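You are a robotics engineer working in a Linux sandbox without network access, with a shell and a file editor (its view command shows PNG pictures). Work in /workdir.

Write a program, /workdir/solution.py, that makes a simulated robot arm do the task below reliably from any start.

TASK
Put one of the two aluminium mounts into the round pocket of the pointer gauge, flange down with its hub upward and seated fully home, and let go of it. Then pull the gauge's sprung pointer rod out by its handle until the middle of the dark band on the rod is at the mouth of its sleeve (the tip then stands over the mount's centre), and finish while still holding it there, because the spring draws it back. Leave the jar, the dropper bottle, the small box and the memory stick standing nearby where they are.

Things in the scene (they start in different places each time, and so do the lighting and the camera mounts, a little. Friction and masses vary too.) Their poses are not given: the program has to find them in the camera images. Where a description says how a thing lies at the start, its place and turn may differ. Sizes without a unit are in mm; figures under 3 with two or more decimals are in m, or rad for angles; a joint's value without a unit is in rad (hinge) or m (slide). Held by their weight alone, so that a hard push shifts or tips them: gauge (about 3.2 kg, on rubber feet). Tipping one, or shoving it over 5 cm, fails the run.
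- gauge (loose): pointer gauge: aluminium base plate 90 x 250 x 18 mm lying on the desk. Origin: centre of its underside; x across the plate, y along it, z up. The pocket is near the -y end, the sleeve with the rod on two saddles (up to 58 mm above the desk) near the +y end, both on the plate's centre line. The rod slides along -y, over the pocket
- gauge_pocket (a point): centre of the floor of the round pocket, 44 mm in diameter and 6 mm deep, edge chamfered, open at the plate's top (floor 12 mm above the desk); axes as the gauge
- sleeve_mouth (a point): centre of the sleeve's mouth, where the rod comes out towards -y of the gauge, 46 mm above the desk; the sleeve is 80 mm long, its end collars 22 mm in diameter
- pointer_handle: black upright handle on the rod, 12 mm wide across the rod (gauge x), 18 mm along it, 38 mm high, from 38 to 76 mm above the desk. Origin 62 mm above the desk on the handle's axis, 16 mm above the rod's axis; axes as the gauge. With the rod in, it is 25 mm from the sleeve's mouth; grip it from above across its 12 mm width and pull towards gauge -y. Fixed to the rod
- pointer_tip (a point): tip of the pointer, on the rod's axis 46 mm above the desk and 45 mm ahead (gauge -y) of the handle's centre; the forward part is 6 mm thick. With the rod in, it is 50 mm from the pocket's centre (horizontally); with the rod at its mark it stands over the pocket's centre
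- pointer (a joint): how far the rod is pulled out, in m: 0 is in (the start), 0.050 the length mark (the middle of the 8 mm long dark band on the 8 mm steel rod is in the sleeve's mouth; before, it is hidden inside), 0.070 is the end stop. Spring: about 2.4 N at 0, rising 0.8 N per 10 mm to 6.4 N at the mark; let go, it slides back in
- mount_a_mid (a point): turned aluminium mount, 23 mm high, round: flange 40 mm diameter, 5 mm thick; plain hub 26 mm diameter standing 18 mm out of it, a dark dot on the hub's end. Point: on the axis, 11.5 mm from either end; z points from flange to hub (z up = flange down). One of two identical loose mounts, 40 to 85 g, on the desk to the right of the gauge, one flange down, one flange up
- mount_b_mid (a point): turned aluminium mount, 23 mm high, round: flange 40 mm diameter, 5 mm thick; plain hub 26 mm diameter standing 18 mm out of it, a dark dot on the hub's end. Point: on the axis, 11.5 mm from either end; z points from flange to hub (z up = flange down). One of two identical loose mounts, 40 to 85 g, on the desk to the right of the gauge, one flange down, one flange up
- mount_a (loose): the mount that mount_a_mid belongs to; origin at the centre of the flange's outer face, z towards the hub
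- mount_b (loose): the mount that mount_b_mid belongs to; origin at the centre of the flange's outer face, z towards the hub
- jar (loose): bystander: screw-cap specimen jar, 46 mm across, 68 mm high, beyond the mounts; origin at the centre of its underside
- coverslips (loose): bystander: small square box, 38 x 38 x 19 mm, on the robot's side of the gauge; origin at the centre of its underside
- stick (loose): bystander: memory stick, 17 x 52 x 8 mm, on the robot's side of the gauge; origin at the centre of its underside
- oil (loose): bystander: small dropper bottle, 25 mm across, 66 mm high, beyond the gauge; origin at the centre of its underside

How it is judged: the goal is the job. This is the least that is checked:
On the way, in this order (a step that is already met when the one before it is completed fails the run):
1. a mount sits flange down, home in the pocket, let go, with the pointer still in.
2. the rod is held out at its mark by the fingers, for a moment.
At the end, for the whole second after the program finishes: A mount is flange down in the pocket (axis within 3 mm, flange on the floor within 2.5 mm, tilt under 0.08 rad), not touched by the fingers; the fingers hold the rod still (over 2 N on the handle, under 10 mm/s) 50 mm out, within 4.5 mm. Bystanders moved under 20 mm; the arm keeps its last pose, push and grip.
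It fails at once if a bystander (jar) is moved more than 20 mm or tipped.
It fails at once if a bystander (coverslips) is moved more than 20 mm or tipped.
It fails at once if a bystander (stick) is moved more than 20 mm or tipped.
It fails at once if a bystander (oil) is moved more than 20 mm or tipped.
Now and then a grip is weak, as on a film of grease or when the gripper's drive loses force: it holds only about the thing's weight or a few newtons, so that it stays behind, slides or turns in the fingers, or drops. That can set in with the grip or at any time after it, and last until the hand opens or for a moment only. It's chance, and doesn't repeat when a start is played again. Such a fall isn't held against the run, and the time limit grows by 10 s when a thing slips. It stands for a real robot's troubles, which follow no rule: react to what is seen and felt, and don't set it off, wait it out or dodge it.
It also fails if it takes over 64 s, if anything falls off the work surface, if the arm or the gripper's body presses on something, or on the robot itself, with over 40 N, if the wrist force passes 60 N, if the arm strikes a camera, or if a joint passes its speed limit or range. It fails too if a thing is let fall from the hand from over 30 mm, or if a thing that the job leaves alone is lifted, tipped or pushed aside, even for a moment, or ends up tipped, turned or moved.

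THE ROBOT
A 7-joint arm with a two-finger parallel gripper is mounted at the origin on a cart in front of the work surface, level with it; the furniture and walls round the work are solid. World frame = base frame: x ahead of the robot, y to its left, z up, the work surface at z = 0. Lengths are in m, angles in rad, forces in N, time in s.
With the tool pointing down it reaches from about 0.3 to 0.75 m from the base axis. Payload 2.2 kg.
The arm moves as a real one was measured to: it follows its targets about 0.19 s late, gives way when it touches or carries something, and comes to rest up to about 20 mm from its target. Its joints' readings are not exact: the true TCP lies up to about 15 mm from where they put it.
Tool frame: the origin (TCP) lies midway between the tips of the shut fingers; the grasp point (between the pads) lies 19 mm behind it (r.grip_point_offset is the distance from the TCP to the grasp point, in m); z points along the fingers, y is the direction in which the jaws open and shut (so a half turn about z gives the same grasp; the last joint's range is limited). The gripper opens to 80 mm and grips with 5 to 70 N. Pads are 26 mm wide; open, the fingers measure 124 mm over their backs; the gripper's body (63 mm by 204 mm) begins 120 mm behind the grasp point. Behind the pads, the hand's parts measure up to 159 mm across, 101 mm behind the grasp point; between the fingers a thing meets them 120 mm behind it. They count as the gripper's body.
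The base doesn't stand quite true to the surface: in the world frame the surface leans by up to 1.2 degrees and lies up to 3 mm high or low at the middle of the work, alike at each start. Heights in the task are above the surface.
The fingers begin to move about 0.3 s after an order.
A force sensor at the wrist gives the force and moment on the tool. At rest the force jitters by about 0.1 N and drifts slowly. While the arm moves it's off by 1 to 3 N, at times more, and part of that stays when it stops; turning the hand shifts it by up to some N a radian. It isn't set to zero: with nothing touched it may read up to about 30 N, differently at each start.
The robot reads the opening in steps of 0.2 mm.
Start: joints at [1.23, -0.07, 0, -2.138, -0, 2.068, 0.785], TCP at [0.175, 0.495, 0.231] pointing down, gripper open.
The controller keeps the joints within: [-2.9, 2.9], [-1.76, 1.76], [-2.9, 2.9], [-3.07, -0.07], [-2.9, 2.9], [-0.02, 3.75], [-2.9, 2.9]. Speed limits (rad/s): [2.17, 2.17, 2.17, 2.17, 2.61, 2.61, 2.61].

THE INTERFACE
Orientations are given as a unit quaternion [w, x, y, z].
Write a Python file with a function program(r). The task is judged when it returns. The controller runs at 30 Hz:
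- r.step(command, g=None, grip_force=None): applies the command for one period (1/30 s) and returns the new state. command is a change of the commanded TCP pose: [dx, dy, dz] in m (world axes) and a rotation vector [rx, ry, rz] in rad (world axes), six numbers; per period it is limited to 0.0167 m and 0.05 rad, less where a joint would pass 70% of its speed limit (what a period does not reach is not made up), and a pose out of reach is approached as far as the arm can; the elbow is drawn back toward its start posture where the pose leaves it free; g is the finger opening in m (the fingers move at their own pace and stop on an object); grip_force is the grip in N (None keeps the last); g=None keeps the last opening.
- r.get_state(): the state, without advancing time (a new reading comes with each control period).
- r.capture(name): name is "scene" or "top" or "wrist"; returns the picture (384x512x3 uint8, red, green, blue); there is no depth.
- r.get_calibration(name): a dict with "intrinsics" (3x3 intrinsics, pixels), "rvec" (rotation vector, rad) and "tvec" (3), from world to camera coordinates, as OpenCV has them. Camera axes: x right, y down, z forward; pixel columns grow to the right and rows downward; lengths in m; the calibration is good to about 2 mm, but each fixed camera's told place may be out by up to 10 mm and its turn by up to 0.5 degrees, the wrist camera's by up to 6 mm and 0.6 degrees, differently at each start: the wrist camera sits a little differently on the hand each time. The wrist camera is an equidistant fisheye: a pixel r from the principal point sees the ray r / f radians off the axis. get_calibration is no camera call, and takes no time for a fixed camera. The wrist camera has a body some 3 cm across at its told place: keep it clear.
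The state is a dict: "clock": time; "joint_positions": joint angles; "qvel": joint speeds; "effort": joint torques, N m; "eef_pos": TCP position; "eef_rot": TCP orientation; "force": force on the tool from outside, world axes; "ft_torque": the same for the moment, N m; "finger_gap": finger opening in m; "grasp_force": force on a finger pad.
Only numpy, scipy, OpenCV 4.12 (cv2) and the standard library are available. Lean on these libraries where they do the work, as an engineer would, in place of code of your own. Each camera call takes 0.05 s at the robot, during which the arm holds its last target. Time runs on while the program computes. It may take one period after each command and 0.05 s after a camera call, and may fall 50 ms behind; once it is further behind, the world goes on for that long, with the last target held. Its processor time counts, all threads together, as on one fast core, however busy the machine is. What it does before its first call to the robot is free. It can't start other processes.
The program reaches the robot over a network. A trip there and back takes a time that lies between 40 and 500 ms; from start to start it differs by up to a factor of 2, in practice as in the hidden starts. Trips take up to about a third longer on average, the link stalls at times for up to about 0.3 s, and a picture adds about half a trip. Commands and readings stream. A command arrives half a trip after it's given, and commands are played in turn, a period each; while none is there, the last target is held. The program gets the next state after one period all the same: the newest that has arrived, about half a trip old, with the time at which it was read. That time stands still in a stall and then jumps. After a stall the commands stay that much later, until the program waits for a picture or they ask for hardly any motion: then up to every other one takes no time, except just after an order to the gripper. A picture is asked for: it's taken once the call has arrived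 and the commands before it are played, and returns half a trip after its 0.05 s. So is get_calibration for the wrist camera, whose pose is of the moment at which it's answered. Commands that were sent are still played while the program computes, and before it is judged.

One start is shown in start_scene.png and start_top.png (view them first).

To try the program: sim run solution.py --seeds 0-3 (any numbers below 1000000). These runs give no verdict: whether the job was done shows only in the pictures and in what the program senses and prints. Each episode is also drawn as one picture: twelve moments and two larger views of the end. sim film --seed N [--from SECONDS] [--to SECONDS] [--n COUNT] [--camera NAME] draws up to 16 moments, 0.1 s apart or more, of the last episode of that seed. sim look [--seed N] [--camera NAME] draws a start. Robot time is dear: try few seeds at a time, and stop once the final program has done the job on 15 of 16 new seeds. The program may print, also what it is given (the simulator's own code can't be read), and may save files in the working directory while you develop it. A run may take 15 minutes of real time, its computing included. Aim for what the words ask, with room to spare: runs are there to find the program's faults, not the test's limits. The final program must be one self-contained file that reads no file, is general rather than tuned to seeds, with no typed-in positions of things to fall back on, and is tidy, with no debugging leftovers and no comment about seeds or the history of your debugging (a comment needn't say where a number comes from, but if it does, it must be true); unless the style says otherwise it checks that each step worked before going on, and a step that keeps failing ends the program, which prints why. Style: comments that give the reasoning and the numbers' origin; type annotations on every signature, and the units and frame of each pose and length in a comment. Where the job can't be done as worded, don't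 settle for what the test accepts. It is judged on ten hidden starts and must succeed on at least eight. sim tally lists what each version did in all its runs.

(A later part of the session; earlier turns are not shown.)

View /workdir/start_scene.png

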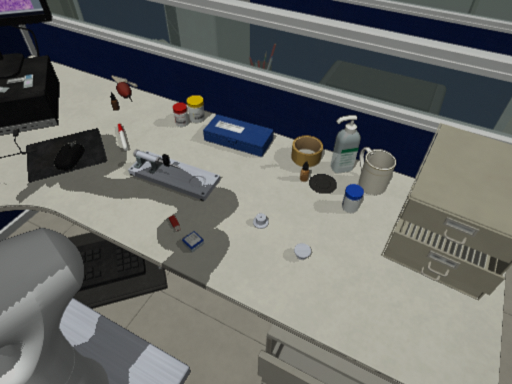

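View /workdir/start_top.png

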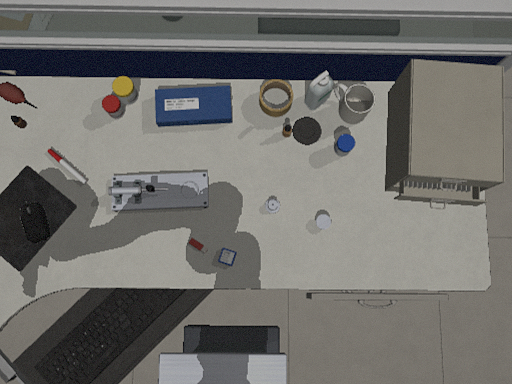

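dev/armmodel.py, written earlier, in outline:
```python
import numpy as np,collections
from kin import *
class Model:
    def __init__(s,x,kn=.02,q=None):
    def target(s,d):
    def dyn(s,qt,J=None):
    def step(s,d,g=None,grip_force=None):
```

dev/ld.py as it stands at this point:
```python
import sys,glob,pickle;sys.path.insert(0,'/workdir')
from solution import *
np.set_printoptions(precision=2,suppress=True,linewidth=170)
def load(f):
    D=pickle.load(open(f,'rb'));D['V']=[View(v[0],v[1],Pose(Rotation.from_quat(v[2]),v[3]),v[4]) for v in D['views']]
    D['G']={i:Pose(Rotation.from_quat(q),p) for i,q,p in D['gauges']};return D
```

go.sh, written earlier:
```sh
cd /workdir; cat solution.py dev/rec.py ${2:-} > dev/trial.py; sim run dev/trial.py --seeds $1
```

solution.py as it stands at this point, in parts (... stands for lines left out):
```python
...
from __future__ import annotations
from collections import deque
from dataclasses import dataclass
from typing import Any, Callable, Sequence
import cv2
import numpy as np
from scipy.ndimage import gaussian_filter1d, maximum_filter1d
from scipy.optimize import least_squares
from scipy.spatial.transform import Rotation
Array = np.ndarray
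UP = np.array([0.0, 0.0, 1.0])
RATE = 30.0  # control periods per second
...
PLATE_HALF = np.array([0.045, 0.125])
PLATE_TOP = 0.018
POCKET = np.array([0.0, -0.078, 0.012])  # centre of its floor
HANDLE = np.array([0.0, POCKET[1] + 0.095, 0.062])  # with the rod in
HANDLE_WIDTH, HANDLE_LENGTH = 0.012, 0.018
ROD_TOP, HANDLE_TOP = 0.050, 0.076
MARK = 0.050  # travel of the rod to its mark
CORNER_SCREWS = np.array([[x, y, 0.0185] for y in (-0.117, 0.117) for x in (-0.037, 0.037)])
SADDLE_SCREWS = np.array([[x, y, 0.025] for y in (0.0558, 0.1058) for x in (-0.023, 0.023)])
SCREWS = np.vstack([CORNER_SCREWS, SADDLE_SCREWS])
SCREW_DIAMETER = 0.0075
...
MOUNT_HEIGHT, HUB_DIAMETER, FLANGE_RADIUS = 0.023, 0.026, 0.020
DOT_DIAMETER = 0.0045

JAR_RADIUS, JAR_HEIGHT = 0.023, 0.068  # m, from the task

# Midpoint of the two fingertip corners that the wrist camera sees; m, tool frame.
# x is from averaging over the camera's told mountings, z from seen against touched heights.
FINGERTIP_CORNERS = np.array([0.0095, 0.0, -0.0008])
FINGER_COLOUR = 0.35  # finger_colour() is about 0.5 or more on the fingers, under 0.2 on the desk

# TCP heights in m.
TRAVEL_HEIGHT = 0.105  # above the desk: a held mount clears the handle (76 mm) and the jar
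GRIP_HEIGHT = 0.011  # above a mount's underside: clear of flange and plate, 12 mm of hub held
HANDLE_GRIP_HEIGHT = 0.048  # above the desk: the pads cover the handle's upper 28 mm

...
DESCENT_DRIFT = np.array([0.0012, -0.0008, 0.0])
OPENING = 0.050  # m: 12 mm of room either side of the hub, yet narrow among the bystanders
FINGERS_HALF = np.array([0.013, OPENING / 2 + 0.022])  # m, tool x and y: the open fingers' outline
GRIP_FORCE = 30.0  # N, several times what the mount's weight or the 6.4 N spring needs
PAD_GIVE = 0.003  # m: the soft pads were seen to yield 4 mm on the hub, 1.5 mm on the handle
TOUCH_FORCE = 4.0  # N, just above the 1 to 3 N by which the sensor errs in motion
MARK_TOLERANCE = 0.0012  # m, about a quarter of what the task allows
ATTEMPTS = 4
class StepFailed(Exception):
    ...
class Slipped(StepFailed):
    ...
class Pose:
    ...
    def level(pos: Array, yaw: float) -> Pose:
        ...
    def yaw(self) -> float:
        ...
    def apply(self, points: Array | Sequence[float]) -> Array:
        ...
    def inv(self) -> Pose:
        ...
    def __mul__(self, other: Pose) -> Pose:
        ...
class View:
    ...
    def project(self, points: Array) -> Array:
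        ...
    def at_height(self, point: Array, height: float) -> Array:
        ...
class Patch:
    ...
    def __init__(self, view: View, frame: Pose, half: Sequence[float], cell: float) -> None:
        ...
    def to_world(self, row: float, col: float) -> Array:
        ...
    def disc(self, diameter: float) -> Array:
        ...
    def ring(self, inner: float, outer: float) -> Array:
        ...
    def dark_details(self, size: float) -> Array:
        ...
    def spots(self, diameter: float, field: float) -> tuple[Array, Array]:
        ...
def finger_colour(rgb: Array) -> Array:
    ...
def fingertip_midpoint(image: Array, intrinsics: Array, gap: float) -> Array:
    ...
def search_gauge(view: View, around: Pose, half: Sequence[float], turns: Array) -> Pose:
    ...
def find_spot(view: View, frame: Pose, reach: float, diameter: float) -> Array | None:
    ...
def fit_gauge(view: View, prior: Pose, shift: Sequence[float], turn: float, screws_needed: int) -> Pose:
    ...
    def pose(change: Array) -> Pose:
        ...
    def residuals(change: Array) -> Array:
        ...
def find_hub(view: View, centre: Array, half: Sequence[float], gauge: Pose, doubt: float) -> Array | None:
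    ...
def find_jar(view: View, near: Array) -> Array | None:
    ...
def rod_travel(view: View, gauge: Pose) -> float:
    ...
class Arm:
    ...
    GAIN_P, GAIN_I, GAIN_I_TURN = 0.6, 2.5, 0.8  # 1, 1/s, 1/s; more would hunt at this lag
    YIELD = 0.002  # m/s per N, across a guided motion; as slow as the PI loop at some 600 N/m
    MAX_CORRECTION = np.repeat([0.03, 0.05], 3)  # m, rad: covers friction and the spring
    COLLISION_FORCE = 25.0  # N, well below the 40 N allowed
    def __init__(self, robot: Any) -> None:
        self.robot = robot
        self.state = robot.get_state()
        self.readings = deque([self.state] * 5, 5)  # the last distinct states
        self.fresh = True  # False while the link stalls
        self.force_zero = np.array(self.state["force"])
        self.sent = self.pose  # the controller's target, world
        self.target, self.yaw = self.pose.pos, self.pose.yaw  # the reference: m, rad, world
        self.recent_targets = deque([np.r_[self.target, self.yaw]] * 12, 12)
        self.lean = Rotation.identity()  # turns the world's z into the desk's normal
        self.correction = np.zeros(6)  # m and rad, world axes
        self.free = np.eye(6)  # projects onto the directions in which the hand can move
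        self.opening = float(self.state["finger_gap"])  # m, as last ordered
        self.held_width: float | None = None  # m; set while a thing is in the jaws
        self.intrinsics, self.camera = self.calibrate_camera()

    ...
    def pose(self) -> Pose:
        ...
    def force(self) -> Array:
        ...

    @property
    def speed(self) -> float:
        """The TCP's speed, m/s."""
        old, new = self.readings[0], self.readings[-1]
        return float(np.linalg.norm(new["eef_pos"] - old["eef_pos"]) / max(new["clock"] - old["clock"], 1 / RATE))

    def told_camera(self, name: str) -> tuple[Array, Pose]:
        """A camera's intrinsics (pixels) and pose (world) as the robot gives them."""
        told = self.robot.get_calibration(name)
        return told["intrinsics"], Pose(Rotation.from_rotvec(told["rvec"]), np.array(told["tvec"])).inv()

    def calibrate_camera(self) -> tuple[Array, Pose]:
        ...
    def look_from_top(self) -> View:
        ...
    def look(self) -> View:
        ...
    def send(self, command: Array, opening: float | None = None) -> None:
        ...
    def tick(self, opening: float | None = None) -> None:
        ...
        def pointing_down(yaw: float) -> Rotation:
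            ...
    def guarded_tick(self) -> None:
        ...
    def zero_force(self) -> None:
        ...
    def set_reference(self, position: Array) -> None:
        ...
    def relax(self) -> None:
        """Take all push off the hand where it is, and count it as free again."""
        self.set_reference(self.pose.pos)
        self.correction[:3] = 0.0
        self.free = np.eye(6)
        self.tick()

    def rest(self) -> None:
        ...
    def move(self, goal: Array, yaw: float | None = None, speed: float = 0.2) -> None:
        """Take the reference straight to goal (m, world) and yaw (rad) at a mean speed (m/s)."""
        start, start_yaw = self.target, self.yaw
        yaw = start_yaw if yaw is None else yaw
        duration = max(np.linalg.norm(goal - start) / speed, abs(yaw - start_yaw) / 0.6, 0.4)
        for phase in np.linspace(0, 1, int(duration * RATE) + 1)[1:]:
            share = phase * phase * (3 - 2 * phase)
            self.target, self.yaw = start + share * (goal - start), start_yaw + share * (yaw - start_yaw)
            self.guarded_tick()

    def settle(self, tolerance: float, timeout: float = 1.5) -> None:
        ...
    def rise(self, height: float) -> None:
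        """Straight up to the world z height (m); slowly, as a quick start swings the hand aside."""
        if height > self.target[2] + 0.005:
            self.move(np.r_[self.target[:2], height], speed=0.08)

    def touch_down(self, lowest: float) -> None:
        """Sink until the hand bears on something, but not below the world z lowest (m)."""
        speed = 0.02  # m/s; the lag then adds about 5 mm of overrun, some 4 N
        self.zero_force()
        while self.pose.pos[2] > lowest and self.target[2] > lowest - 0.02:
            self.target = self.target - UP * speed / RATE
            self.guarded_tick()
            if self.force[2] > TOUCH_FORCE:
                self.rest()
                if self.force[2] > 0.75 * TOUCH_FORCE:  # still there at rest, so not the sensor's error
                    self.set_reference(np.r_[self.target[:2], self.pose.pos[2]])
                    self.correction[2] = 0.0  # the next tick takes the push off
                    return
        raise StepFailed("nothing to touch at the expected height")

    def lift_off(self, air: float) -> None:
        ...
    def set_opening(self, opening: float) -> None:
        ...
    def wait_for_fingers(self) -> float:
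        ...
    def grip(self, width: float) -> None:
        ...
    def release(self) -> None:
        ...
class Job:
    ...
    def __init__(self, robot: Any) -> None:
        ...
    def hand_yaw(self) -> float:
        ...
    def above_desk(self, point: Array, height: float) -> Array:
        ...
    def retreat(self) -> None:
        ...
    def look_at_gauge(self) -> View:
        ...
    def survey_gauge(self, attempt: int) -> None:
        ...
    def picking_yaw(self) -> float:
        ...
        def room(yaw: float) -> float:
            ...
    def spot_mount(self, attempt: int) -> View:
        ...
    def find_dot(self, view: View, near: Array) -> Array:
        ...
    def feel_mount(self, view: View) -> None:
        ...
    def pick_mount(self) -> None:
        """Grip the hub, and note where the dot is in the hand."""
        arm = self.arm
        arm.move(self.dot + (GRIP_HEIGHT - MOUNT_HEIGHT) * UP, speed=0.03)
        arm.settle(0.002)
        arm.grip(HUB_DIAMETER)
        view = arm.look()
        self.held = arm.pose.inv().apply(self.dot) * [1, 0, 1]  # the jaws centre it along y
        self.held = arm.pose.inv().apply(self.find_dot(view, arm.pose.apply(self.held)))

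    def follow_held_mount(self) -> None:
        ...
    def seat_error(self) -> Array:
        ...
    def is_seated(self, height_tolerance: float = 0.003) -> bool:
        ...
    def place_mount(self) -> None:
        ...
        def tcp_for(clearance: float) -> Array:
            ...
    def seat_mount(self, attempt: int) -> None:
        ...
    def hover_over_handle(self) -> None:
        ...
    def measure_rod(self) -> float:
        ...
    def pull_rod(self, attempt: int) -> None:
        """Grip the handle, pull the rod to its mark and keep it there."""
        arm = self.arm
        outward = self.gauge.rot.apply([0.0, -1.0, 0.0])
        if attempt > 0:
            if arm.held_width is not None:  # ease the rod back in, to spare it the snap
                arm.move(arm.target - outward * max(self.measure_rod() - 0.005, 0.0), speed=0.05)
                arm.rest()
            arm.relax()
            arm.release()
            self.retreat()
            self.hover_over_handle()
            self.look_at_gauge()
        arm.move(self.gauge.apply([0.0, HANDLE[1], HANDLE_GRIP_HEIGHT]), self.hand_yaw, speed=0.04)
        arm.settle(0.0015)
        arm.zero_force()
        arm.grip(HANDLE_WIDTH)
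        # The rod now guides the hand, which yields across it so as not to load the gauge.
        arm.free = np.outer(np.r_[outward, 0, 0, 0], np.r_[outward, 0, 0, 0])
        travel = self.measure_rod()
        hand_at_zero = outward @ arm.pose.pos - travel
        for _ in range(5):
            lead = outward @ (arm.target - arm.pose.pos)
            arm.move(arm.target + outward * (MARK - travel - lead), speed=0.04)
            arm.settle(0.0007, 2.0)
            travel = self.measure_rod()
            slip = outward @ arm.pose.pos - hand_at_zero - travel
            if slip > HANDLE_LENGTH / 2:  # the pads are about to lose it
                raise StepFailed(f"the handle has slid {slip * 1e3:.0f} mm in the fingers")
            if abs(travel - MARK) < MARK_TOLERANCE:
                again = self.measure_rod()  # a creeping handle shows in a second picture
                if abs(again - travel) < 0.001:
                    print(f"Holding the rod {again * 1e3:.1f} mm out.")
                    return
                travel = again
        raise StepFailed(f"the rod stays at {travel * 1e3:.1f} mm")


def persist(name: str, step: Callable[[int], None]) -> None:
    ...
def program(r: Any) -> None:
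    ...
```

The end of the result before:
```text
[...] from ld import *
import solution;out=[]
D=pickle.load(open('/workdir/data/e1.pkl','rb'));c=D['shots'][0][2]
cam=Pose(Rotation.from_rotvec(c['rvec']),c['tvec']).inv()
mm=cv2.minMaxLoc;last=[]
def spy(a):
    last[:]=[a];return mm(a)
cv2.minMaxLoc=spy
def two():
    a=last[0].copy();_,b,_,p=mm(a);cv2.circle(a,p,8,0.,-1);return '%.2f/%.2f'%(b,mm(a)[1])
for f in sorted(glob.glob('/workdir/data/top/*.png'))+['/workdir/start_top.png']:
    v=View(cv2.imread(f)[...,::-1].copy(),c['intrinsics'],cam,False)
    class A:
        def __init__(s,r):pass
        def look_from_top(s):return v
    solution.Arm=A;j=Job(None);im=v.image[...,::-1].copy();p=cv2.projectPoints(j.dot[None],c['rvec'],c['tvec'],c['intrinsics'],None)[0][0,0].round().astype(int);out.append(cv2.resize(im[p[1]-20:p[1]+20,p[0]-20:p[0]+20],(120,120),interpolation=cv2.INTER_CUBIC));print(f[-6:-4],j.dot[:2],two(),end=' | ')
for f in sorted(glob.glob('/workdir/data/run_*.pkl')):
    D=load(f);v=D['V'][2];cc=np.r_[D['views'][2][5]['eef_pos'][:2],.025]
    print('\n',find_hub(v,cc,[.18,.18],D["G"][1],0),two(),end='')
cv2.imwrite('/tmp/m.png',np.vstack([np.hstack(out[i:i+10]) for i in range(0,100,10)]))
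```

```bash
cd /workdir/dev && cat > t_rise.py <<'E'
import sys; sys.path.insert(0,'/workdir')
from armmodel import *
import solution as S, multiprocessing as mp
from solution import UP,RATE
np.set_printoptions(precision=1,suppress=True,linewidth=170)
x=np.load('arm.npy');x[0]=.4;x[2]=.45;x[7]=x[9]=0;x[8]=.8;x[10]=-.3
S.Arm.calibrate_camera=lambda s:(None,None)
def trial(a):
    (rad,dz,tilt,n,speed),seed=a
    rg=np.random.default_rng(seed);y=x.copy();y[:7]*=rg.uniform(.85,1.15,7);y[19]+=rg.uniform(1,2.5)
    p0=np.array([rg.uniform(.42,.66),rg.uniform(-.32,-.15),.11]);R=Ro.from_euler('z',1.57)*Ro.from_euler('x',np.pi)
    q=Q0.copy();q[0]=0;q[6]=-.8;st=p0+[rg.uniform(-.1,.1),.2,.05]
    for i in range(30):
        p,Rm,J=fk(q,LL);Jp=np.linalg.pinv(J);q=q+.5*Jp@np.r_[st-p,(R*Ro.from_matrix(Rm).inv()).as_rotvec()]+.3*(i<20)*(np.eye(7)-Jp@J)@(Q0-q)
    m=Model(y,.02,q);A=S.Arm(m);log=[];st0=m.step
    def step(*a,**k):
        s=st0(*a,**k);log.append(s['eef_pos']);return s
    m.step=step
    A.move(p0,1.57);A.rest();A.move(p0-.06*UP,speed=.08);A.move(p0-.085*UP,speed=.02);A.rest();A.set_reference(np.r_[A.target[:2],A.pose.pos[2]]);A.correction[2]=0
    A.lift_off(.003);A.rest();A.rest();A.move(p0-.097*UP,speed=.03);A.settle(.002);A.rest();A.rest()
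    s=A.pose.pos;k=len(log);u=np.r_[s[:2],0]/np.linalg.norm(s[:2]);t=np.cross(UP,u)
    for i in range(n):
        A.correction+=np.r_[-u*rad+dz*UP,t*tilt]/n;A.tick()
    A.move(p0,speed=speed);A.rest()
    L=np.array(log[k:])-s;low=L[L[:,2]<.025]
    return np.array([(low@u).max(),(low@u).min(),np.abs(low@t).max(),np.abs(low[low[:,2]<.001]@u).max(),low[:,2].min()])*1e3
with mp.Pool(4) as P:
  for c in eval(sys.argv[1]):
    o=np.array(P.map(trial,[(c,i) for i in range(8)]));print(c,o.mean(0),np.abs(o).max(0))
E
python3 t_rise.py "[(0,0,0,1,.08),(0,0,0,1,.04),(.008,0,0,4,.08),(.012,0,0,4,.08),(.012,.008,0,4,.08),(.012,.008,.02,4,.08),(.012,.008,.04,4,.08),(.016,.012,.04,4,.08),(.016,.012,.03,4,.08)]"
```

```text
(0, 0, 0, 1, 0.08) [ 8.7 -0.   1.2  1.3 -0.2] [9.6 0.1 5.5 2.  0.3]
(0, 0, 0, 1, 0.04) [ 8.9 -0.1  1.3  1.4 -0.2] [9.7 0.1 4.6 2.  0.3]
(0.008, 0, 0, 4, 0.08) [ 6.3 -0.8  1.3  0.9 -0.7] [7.4 1.2 5.7 1.2 1. ]
(0.012, 0, 0, 4, 0.08) [ 5.1 -2.9  1.4  2.9 -2.5] [6.3 4.  5.5 4.  3.2]
(0.012, 0.008, 0, 4, 0.08) [ 4.3 -0.8  1.5  0.8 -0.1] [5.3 1.4 5.9 1.4 0.3]
(0.012, 0.008, 0.02, 4, 0.08) [ 1.4 -0.1  1.5  0.3 -0.1] [2.2 0.9 5.6 0.6 0.2]
(0.012, 0.008, 0.04, 4, 0.08) [ 0.1 -2.9  1.5  2.8 -0.4] [0.4 4.4 4.5 4.3 0.8]
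(0.016, 0.012, 0.04, 4, 0.08) [ 0.  -4.3  1.4  1.7 -0.1] [0.1 5.8 5.5 3.  0.2]
(0.016, 0.012, 0.03, 4, 0.08) [ 0.1 -1.9  1.5  0.5 -0.1] [0.4 3.4 6.1 1.6 0.2]
```

```bash
cd /workdir && cp solution.py dev/solution_v10.py && python3 - <<'E'
s=open('solution.py').read()
def rep(a,b):
    global s
    assert s.count(a)==1,a
    s=s.replace(a,b)
rep("0.0, -0.0008])\nFINGER_COLOUR","0.0, -0.0004])\nFINGER_COLOUR")
rep('''        self.opening = float(self.state["finger_gap"])  # m, as last ordered
''','''        self.sunk = False  # whether the last motion was downward
        self.opening = float(self.state["finger_gap"])  # m, as last ordered
''')
rep('''    def told_camera(''','''    @property
    def grip_is_firm(self) -> bool:
        """Whether the pads press with at least half of the force ordered."""
        return bool(self.state["grasp_force"] > GRIP_FORCE / 2)

    def told_camera(''')
rep('''        self.free = np.eye(6)
        self.tick()
''','''        self.free, self.sunk = np.eye(6), False
        self.tick()
''')
rep('''        yaw = start_yaw if yaw is None else yaw
''','''        yaw = start_yaw if yaw is None else yaw
        self.sunk = goal[2] < start[2] - 0.005
''')
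rep('''        """Straight up to the world z height (m); slowly, as a quick start swings the hand aside."""
        if height > self.target[2] + 0.005:
            self.move(np.r_[self.target[:2], height], speed=0.08)
''','''        """Straight up to the world z height (m).

        After a descent the joints break loose one by one, which was seen to swing the hand
        12 mm away from the base, towards whatever stands there. So the friction's slack is
        taken up first; its size is from a friction model fitted to the arm's motion.
        """
        def blend_in(change: Array) -> None:
            for _ in range(4):
                self.correction = self.correction + change / 4
                self.tick()

        if height < self.target[2] + 0.005:
            return
        outward = np.r_[self.target[:2], 0.0] / np.linalg.norm(self.target[:2])
        slack = self.sunk * np.r_[0.012 * UP - 0.016 * outward, 0.03 * np.cross(UP, outward)]  # m, rad
        blend_in(slack)
        self.move(np.r_[self.target[:2], height], speed=0.08)
        blend_in(-slack)
''')
rep('''        self.zero_force()
        while self.pose.pos[2] > lowest''','''        self.zero_force()
        self.sunk = True
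        while self.pose.pos[2] > lowest''')
rep('''        arm.grip(HUB_DIAMETER)
        view = arm.look()
        self.held''','''        for _ in range(ATTEMPTS):
            arm.grip(HUB_DIAMETER)
            view = arm.look()
            if arm.grip_is_firm:
                break
            print("The grip on the hub feels weak; taking it afresh.")
            arm.release()
        else:
            raise StepFailed("the grip on the hub stays weak")
        self.held''')
rep('''                raise StepFailed(f"the handle has slid {slip * 1e3:.0f} mm in the fingers")
            if abs(travel - MARK) < MARK_TOLERANCE:
                again = self.measure_rod()  # a creeping handle shows in a second picture
                if abs(again - travel) < 0.001:
''','''                raise StepFailed(f"the handle has slid {slip * 1e3:.0f} mm in the fingers")
            if abs(travel - MARK) < MARK_TOLERANCE:
                again = self.measure_rod()  # a creeping handle shows in a second picture
                if not arm.grip_is_firm:
                    raise StepFailed("the grip on the handle has gone weak")
                if abs(again - travel) < 0.001:
''')
open('solution.py','w').write(s)
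E
cd dev; sed -e 's/^    for i in range(n):/    A.sunk=bool(n)\n    for i in range(0):/; s/A.move(p0,speed=speed);A.rest()/A.rise(p0[2]);A.move(p0+[0,.2,0]);A.rest()/; s/L\[:,2\]<.025/L[:,2]<rad/' t_rise.py > t_rise2.py; python3 t_rise2.py "[(.025,0,0,0,.08),(.025,0,0,1,.08),(.08,0,0,0,.08),(.08,0,0,1,.08)]"
```

```text
(0.025, 0, 0, 0, 0.08) [ 8.8 -0.1  1.3  1.4 -0.3] [9.8 0.2 5.6 2.2 0.5]
(0.025, 0, 0, 1, 0.08) [ 0.1 -1.9  1.5  0.5 -0.1] [0.4 3.4 6.  1.6 0.2]
(0.08, 0, 0, 0, 0.08) [ 8.8 -0.1  1.3  1.4 -0.3] [9.8 0.2 5.6 2.2 0.5]
(0.08, 0, 0, 1, 0.08) [ 0.1 -3.7  1.5  0.5 -0.1] [0.4 4.1 6.  1.6 0.2]
```

```bash
cd /workdir && rm -f data/run_*.pkl; bash dev/go.sh 150-151 2>&1 | sed 's/np.float64//; s/array//g' | cut -c1-220; cd dev; python3 - <<'E'
from ld import *
import glob
for f in glob.glob('../data/run_*.pkl'):
    D=load(f);L=D['log'];P=np.array([l[2]['eef_pos'] for l in L]);F=np.array([l[2]['grasp_force'] for l in L]);T=[l[2]['clock'] for l in L]
    on=np.nonzero(np.diff((F>20)*1))[0]
    for k in on[:2]:
        s=P[k];u=np.r_[s[:2],0]/np.linalg.norm(s[:2]);t=np.cross([0,0,1],u);print(f,T[k])
        for h in (1,3,6,10,20,40,60):
            j=k+np.argmax(P[k:,2]>s[2]+h/1e3);print('  h%d: %.1f %.1f'%(h,(P[j]-s)@u*1e3,(P[j]-s)@t*1e3),end='')
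        print()
E
```

```text
seed 150: ran (34.59 s, 0.28 s of it while the program computed)
  peaks (forces smoothed over 0.04 s; joint_speed as a share of its limit): {'wrist_N': 10.43, 'joint_speed': 0.31}
  printed:
       . survey_gauge 4.2 (([644.6, 146.6,   4.9]), ([-4.7, -2.2,  0.1]))
       . spot_mount 7.4 (([ 548.6, -210.4,   27.9]), ([-3., -4.]))
       . feel_mount 11.7 [ 549.6 -210.7   27.4]
       . follow_held_mount 19.2 (([ 3.1, -0.5, 28. ]), ([  0.6,   0. , -11.7]))
       . follow_held_mount 21.8 (([1.1, 0.6, 1.1]), ([  0.6,   0. , -11.7]))
    Mount seated, measured [0.8 0.7 1.3] mm from the pocket's centre.
       . measure_rod 29.0 ((-0.5), ([-7.5, -1.8,  5.5]))
       . measure_rod 31.5 ((48.5), ([ 0.7,  6.1, -0.3]))
       . measure_rod 32.7 ((50.0), ([0.5, 6.3, 0.1]))
       . measure_rod 33.2 ((50.0), ([0.6, 6.4, 0.1]))
    Holding the rod 50.0 mm out.
    data/run_03ab6b26.pkl
seed 151: ran (34.1 s, 0.17 s of it while the program computed)
  peaks (forces smoothed over 0.04 s; joint_speed as a share of its limit): {'wrist_N': 7.29, 'joint_speed': 0.37}
  printed:
       . survey_gauge 4.4 (([657.6,  18.4,   5. ]), ([ 6.5, -1.8, -1.5]))
       . spot_mount 7.2 (([ 503.6, -171.6,   28. ]), ([-3.,  3.]))
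       . feel_mount 11.7 [ 506.5 -171.8   26.2]
       . follow_held_mount 18.8 (([ 2.4, -3.2, 28.5]), ([  0.9,  -0.2, -12. ]))
       . follow_held_mount 21.4 (([ 0.7, -0.5,  0.5]), ([  0.9,  -0.2, -12. ]))
    Mount seated, measured [ 0.8 -1.7  0.1] mm from the pocket's centre.
       . measure_rod 28.8 ((0.5), ([-3.8, -0.2,  3.8]))
       . measure_rod 32.4 ((49.3), ([-1.8,  6.1,  0.8]))
       . measure_rod 32.7 ((49.3), ([-2.3,  6.1,  1.3]))
    Holding the rod 49.3 mm out.
    data/run_042f3802.pkl
seed 150 drawn, picture: /workdir/pics/film_24_150.png
seed 151 drawn, picture: /workdir/pics/film_24_151.png
2 run
../data/run_03ab6b26.pkl 13.9167
  h1: -0.5 0.2  h3: -0.7 0.3  h6: -0.9 0.4  h10: -1.1 0.6  h20: -1.3 0.8  h40: -2.4 1.2  h60: -3.2 1.4
../data/run_03ab6b26.pkl 22.175
  h1: -3.5 0.2  h3: -4.4 0.1  h6: -4.8 0.0  h10: -5.1 -0.1  h20: -5.7 -0.2  h40: -7.1 -0.5  h60: -7.8 -0.7
../data/run_042f3802.pkl 13.9833
  h1: -1.3 0.4  h3: -1.7 0.6  h6: -1.9 0.7  h10: -2.0 0.7  h20: -2.2 0.7  h40: -3.0 0.8  h60: -4.5 1.2
../data/run_042f3802.pkl 21.6917
  h1: -2.4 0.6  h3: -3.3 0.6  h6: -3.8 0.5  h10: -4.1 0.5  h20: -5.0 0.3  h40: -6.5 0.0  h60: -7.9 -0.3
```

```bash
cd /workdir && sed -i 's/0.012 \* UP - 0.016 \* outward/0.012 * UP - 0.014 * outward/' solution.py && python3 -m pyflakes solution.py 2>&1 | head; awk 'length>120' solution.py; sim run solution.py --seeds 200-203
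```

```text
seed 200: ran (34.01 s, 0.22 s of it while the program computed)
  peaks (forces smoothed over 0.04 s; joint_speed as a share of its limit): {'wrist_N': 9.11, 'joint_speed': 0.31}
  printed:
    Mount seated, measured [0.  0.4 0.4] mm from the pocket's centre.
    Holding the rod 50.0 mm out.
seed 201: ran (36.48 s, 0.16 s of it while the program computed)
  peaks (forces smoothed over 0.04 s; joint_speed as a share of its limit): {'wrist_N': 7.01, 'joint_speed': 0.39}
  printed:
    The mount has slid -6 mm in the fingers.
    Mount seated, measured [-2.5 -1.2 -0.5] mm from the pocket's centre.
    Holding the rod 50.0 mm out.
seed 202: ran (32.94 s, 0.13 s of it while the program computed)
  peaks (forces smoothed over 0.04 s; joint_speed as a share of its limit): {'wrist_N': 6.64, 'joint_speed': 0.37}
  printed:
    Mount seated, measured [ 0.7 -2.  -0.5] mm from the pocket's centre.
    Holding the rod 50.3 mm out.
seed 203: ran (35.36 s, 0.28 s of it while the program computed)
  peaks (forces smoothed over 0.04 s; joint_speed as a share of its limit): {'wrist_N': 9.4, 'joint_speed': 0.39}
  printed:
    Mount seated, measured [ 1.7 -0.3  0.8] mm from the pocket's centre.
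    Holding the rod 50.0 mm out.
seed 200 drawn, picture: /workdir/pics/film_28_200.png
seed 201 drawn, picture: /workdir/pics/film_28_201.png
seed 202 drawn, picture: /workdir/pics/film_28_202.png
seed 203 drawn, picture: /workdir/pics/film_28_203.png
4 run
```

View /workdir/pics/film_28_201.png

```bash
cd /workdir && sim tally | tail -3
```

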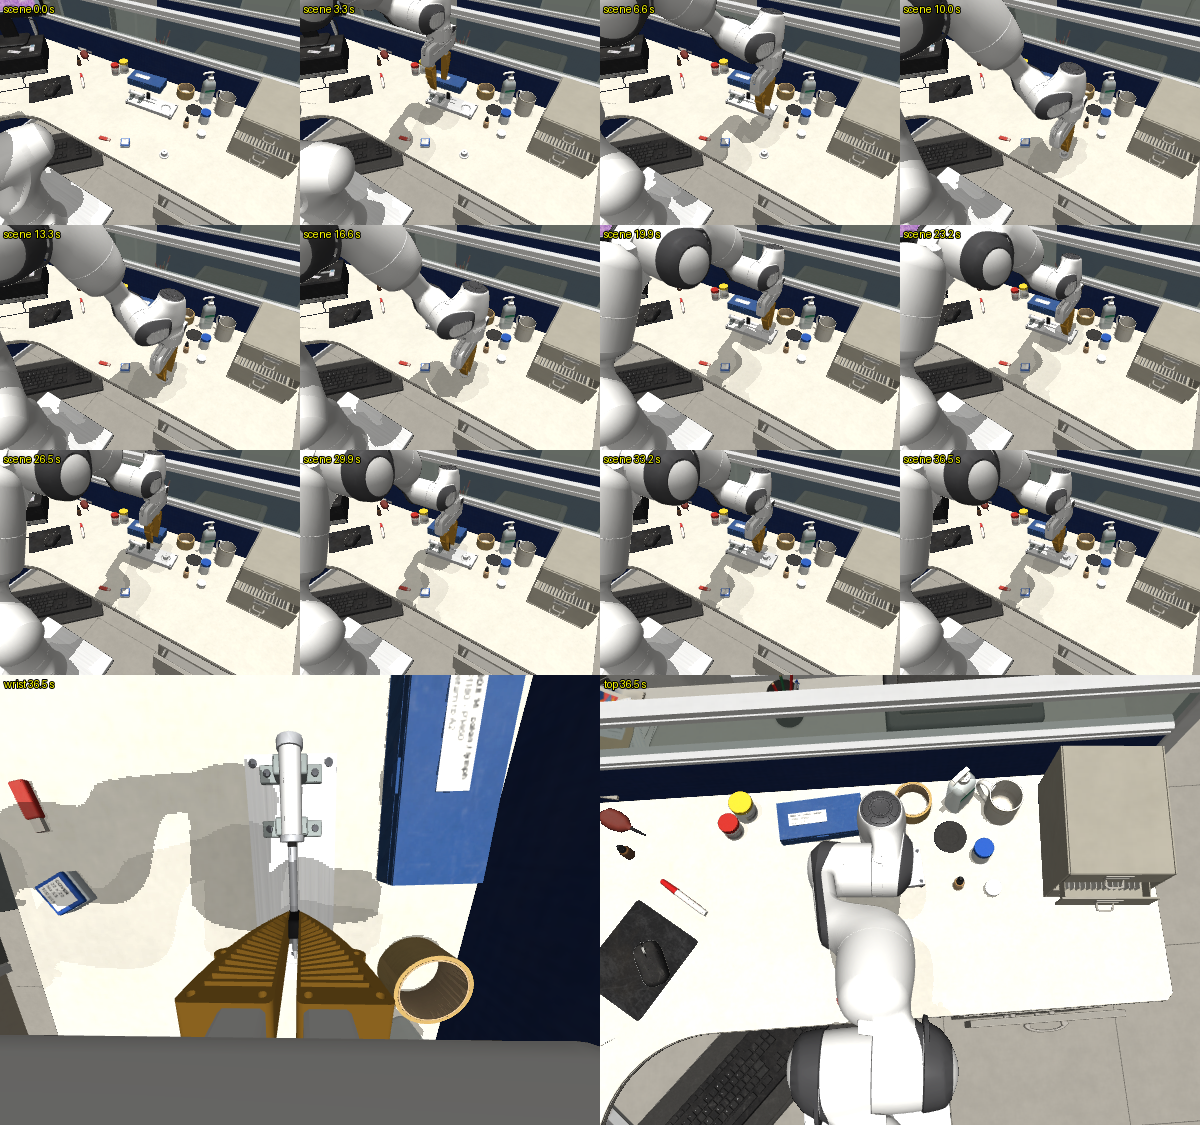

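```text
version 10, dev/trial.py: 3 runs, on seeds 15,32,47; peak wrist force 11 N, highest fall 0 mm, largest shift of a thing to be left alone 1 mm
version 11, dev/trial.py: 2 runs, on seeds 150-151; peak wrist force 10 N, highest fall 0 mm, largest shift of a thing to be left alone 0 mm
version 12, solution.py as it stands: 4 runs, on seeds 200-203; peak wrist force 9 N, highest fall 0 mm, largest shift of a thing to be left alone 0 mm
```

```bash
cd /workdir && sim film --seed 201 --from 20 --to 28.5 --n 6 --camera wrist; sim run solution.py --seeds 204-207
```

```text
picture: /workdir/pics/part_0_201.png
seed 204: ran (35.81 s, 0.12 s of it while the program computed)
  peaks (forces smoothed over 0.04 s; joint_speed as a share of its limit): {'wrist_N': 9.59, 'joint_speed': 0.34}
  printed:
    Mount seated, measured [-0.2 -0.9 -0.4] mm from the pocket's centre.
    Holding the rod 49.8 mm out.
seed 205: ran (33.8 s, 0.17 s of it while the program computed)
  peaks (forces smoothed over 0.04 s; joint_speed as a share of its limit): {'wrist_N': 8.24, 'joint_speed': 0.34}
  printed:
    Mount seated, measured [ 0.8  0.4 -0.7] mm from the pocket's centre.
    Holding the rod 50.0 mm out.
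seed 206: ran (34.71 s, 0.15 s of it while the program computed)
  peaks (forces smoothed over 0.04 s; joint_speed as a share of its limit): {'wrist_N': 10.54, 'joint_speed': 0.31}
  printed:
    Mount seated, measured [ 0.7 -1.1 -0.4] mm from the pocket's centre.
    Holding the rod 49.8 mm out.
seed 207: ran (32.04 s, 0.15 s of it while the program computed)
  peaks (forces smoothed over 0.04 s; joint_speed as a share of its limit): {'wrist_N': 7.82, 'joint_speed': 0.35}
  printed:
    Mount seated, measured [ 0.7 -1.2 -0.5] mm from the pocket's centre.
    Holding the rod 50.3 mm out.
seed 204 drawn, picture: /workdir/pics/film_32_204.png
seed 205 drawn, picture: /workdir/pics/film_32_205.png
seed 206 drawn, picture: /workdir/pics/film_32_206.png
seed 207 drawn, picture: /workdir/pics/film_32_207.png
4 run
```

View /workdir/pics/part_0_201.png

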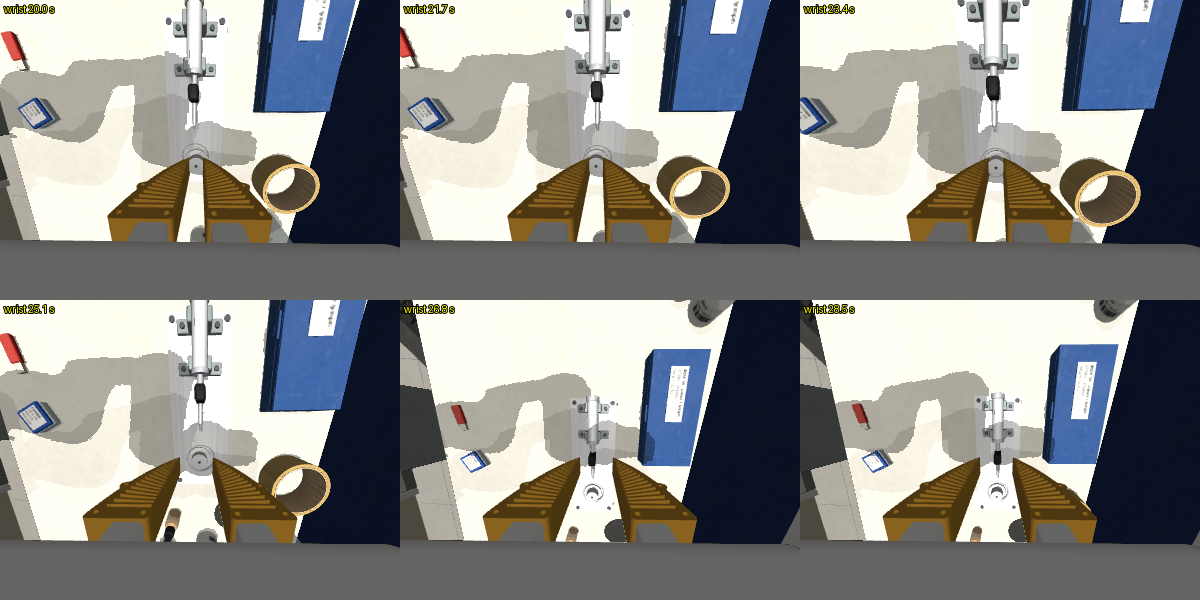

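```bash
cd /workdir && sim run solution.py --seeds 208-211
```

```text
seed 208: ran (35.95 s, 0.21 s of it while the program computed)
  peaks (forces smoothed over 0.04 s; joint_speed as a share of its limit): {'wrist_N': 7.52, 'joint_speed': 0.34}
  printed:
    Mount seated, measured [-0.1 -0.9  0. ] mm from the pocket's centre.
    Holding the rod 50.0 mm out.
seed 209: ran (34.38 s, 0.28 s of it while the program computed)
  peaks (forces smoothed over 0.04 s; joint_speed as a share of its limit): {'wrist_N': 10.03, 'joint_speed': 0.4}
  printed:
    Mount seated, measured [-1.3 -0.6  0.1] mm from the pocket's centre.
    Holding the rod 49.8 mm out.
seed 210: ran (33.0 s, 0.17 s of it while the program computed)
  peaks (forces smoothed over 0.04 s; joint_speed as a share of its limit): {'wrist_N': 8.66, 'joint_speed': 0.36}
  printed:
    Mount seated, measured [0.8 0.7 0.2] mm from the pocket's centre.
    Holding the rod 49.8 mm out.
seed 211: ran (33.44 s, 0.16 s of it while the program computed)
  peaks (forces smoothed over 0.04 s; joint_speed as a share of its limit): {'wrist_N': 7.97, 'joint_speed': 0.35}
  printed:
    Mount seated, measured [ 0.3 -0.8 -1.2] mm from the pocket's centre.
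    Holding the rod 49.8 mm out.
seed 208 drawn, picture: /workdir/pics/film_36_208.png
seed 209 drawn, picture: /workdir/pics/film_36_209.png
seed 210 drawn, picture: /workdir/pics/film_36_210.png
seed 211 drawn, picture: /workdir/pics/film_36_211.png
4 run
```

```bash
cd /workdir && sim run solution.py --seeds 212-215; sim tally | tail -2
```

```text
seed 212: ran (34.13 s, 0.28 s of it while the program computed)
  peaks (forces smoothed over 0.04 s; joint_speed as a share of its limit): {'wrist_N': 7.11, 'joint_speed': 0.38}
  printed:
    Mount seated, measured [-0.4 -1.6 -1. ] mm from the pocket's centre.
    Holding the rod 50.0 mm out.
seed 213: ran (33.37 s, 0.18 s of it while the program computed)
  peaks (forces smoothed over 0.04 s; joint_speed as a share of its limit): {'wrist_N': 8.83, 'joint_speed': 0.32}
  printed:
    Mount seated, measured [ 0.4 -0.6  0. ] mm from the pocket's centre.
    Holding the rod 50.3 mm out.
seed 214: ran (35.48 s, 0.16 s of it while the program computed)
  peaks (forces smoothed over 0.04 s; joint_speed as a share of its limit): {'wrist_N': 11.89, 'joint_speed': 0.33}
  printed:
    Mount seated, measured [ 2.4 -0.6  0.3] mm from the pocket's centre.
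    Holding the rod 50.3 mm out.
seed 215: ran (33.9 s, 0.15 s of it while the program computed)
  peaks (forces smoothed over 0.04 s; joint_speed as a share of its limit): {'wrist_N': 7.2, 'joint_speed': 0.36}
  printed:
    Mount seated, measured [ 0.7 -1.7 -1. ] mm from the pocket's centre.
    Holding the rod 50.0 mm out.
seed 212 drawn, picture: /workdir/pics/film_40_212.png
seed 213 drawn, picture: /workdir/pics/film_40_213.png
seed 214 drawn, picture: /workdir/pics/film_40_214.png
seed 215 drawn, picture: /workdir/pics/film_40_215.png
4 run
version 11, dev/trial.py: 2 runs, on seeds 150-151; peak wrist force 10 N, highest fall 0 mm, largest shift of a thing to be left alone 0 mm
version 12, solution.py as it stands: 16 runs, on seeds 200-215; peak wrist force 12 N, highest fall 0 mm, largest shift of a thing to be left alone 0 mm
```

```bash
cd /workdir && for s in $(seq 200 215); do sim film --seed $s --from 26.4 --to 26.5 --n 1 --camera wrist | sed 's/picture: //' ; done > /tmp/parts.txt; cat /tmp/parts.txt | head -3; python3 - <<'E'
import cv2,glob,numpy as np
t=[];u=[]
parts=[l.strip() for l in open('/tmp/parts.txt') if l.strip().endswith('.png')]
for s,p in zip(range(200,216),parts):
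    im=cv2.imread(glob.glob(f'pics/film_*_{s}.png')[0])[675:,:600]
    c=cv2.resize(im[120:300,240:360],None,fx=1.6,fy=2.4,interpolation=cv2.INTER_CUBIC);cv2.putText(c,str(s),(2,16),0,.6,(0,0,255),2);t.append(c)
    im=cv2.imread(p);h,w=im.shape[:2]
    if s==200: print(im.shape)
    u.append(im)
cv2.imwrite('/tmp/a.png',np.vstack([np.hstack(t[:8]),np.hstack(t[8:])]))
import pickle;pickle.dump(u,open('/tmp/u.pkl','wb'))
E
```

View /tmp/a.png

```text
/workdir/pics/part_1_200.png
/workdir/pics/part_2_201.png
/workdir/pics/part_3_202.png
(450, 1200, 3)
```

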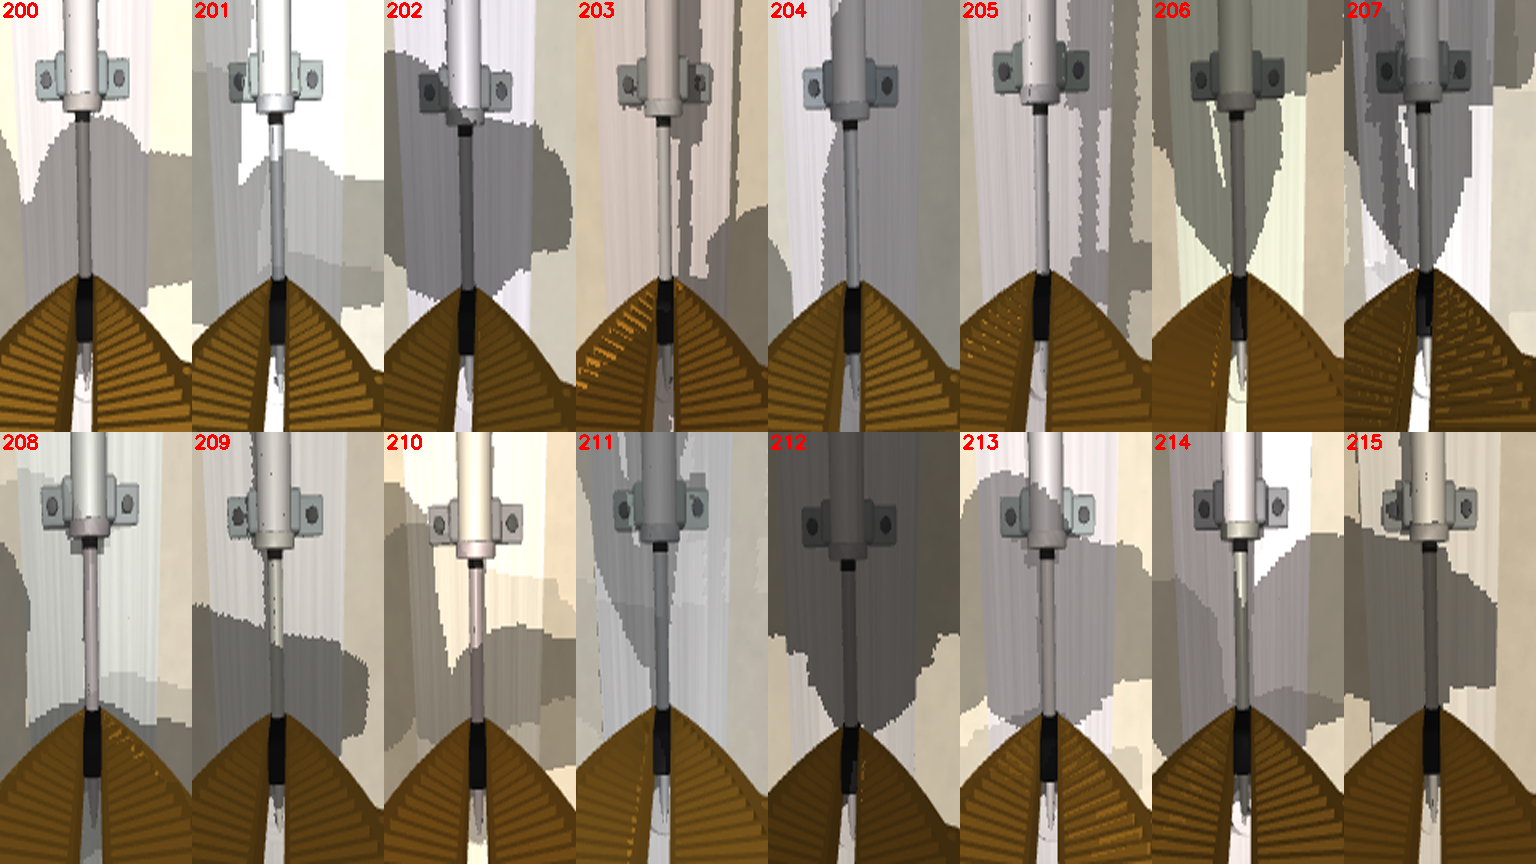

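```bash
cd /workdir && python3 - <<'E'
import cv2,numpy as np,pickle
u=pickle.load(open('/tmp/u.pkl','rb'));t=[]
for s,im in zip(range(200,216),u):
    c=cv2.resize(im[205:335,235:365],(300,300),interpolation=cv2.INTER_CUBIC);cv2.putText(c,str(s),(2,16),0,.6,(0,0,255),2);t.append(c)
cv2.imwrite('/tmp/a.png',np.vstack([np.hstack(t[i:i+4]) for i in range(0,16,4)]))
E
grep -n -i -E "seed|debug|DBG|open\(" solution.py; sim tally | tail -1
```

View /tmp/a.png

```text
version 12, solution.py as it stands: 16 runs, on seeds 200-215; peak wrist force 12 N, highest fall 0 mm, largest shift of a thing to be left alone 0 mm
```

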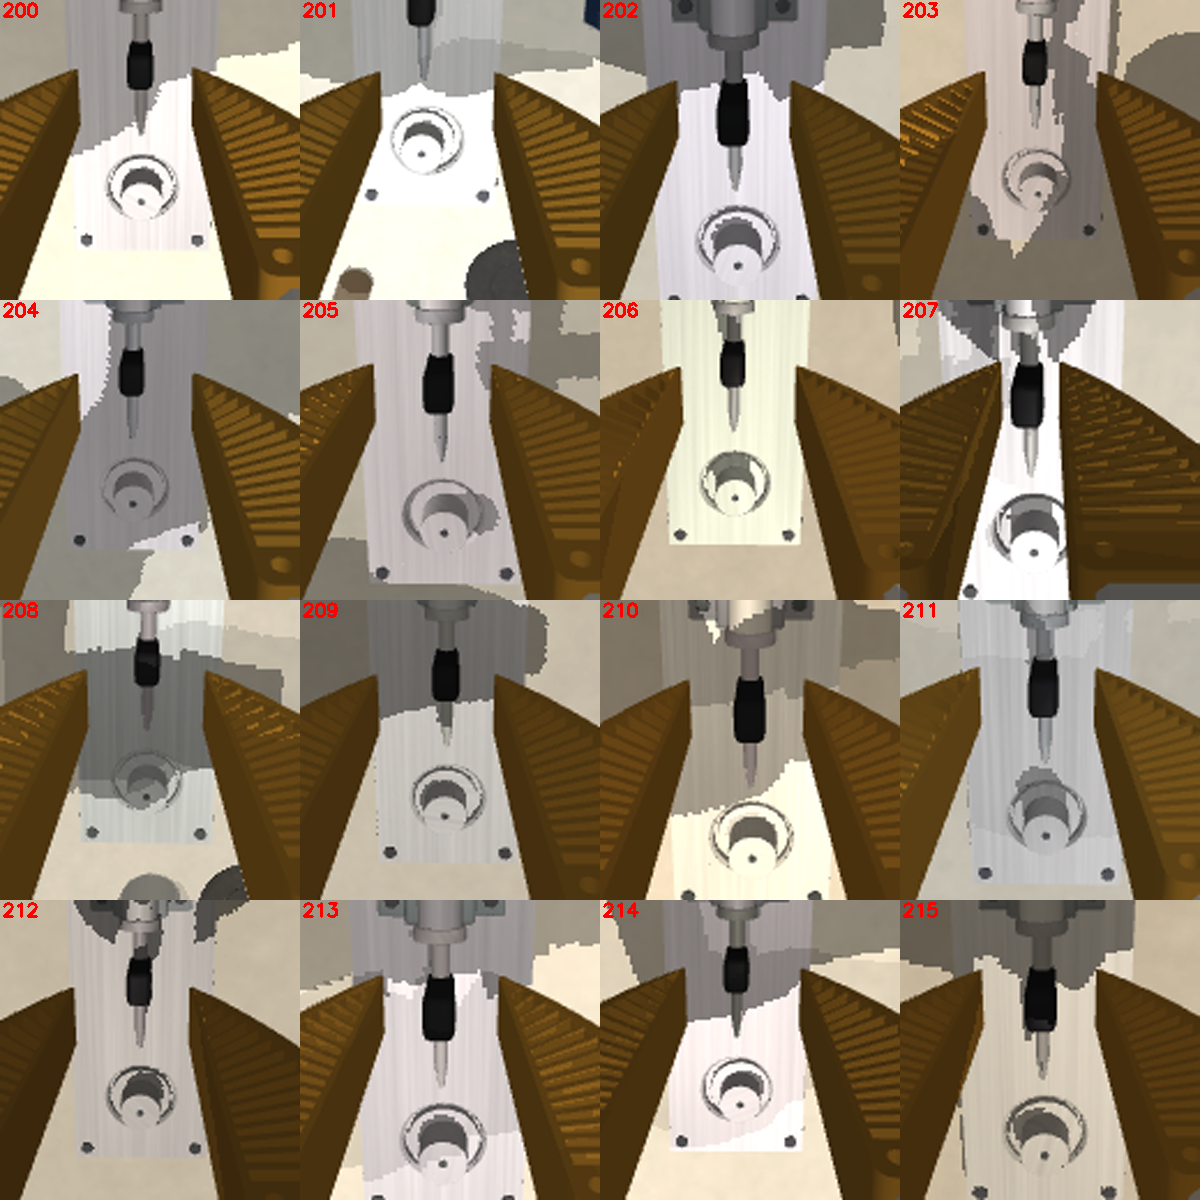

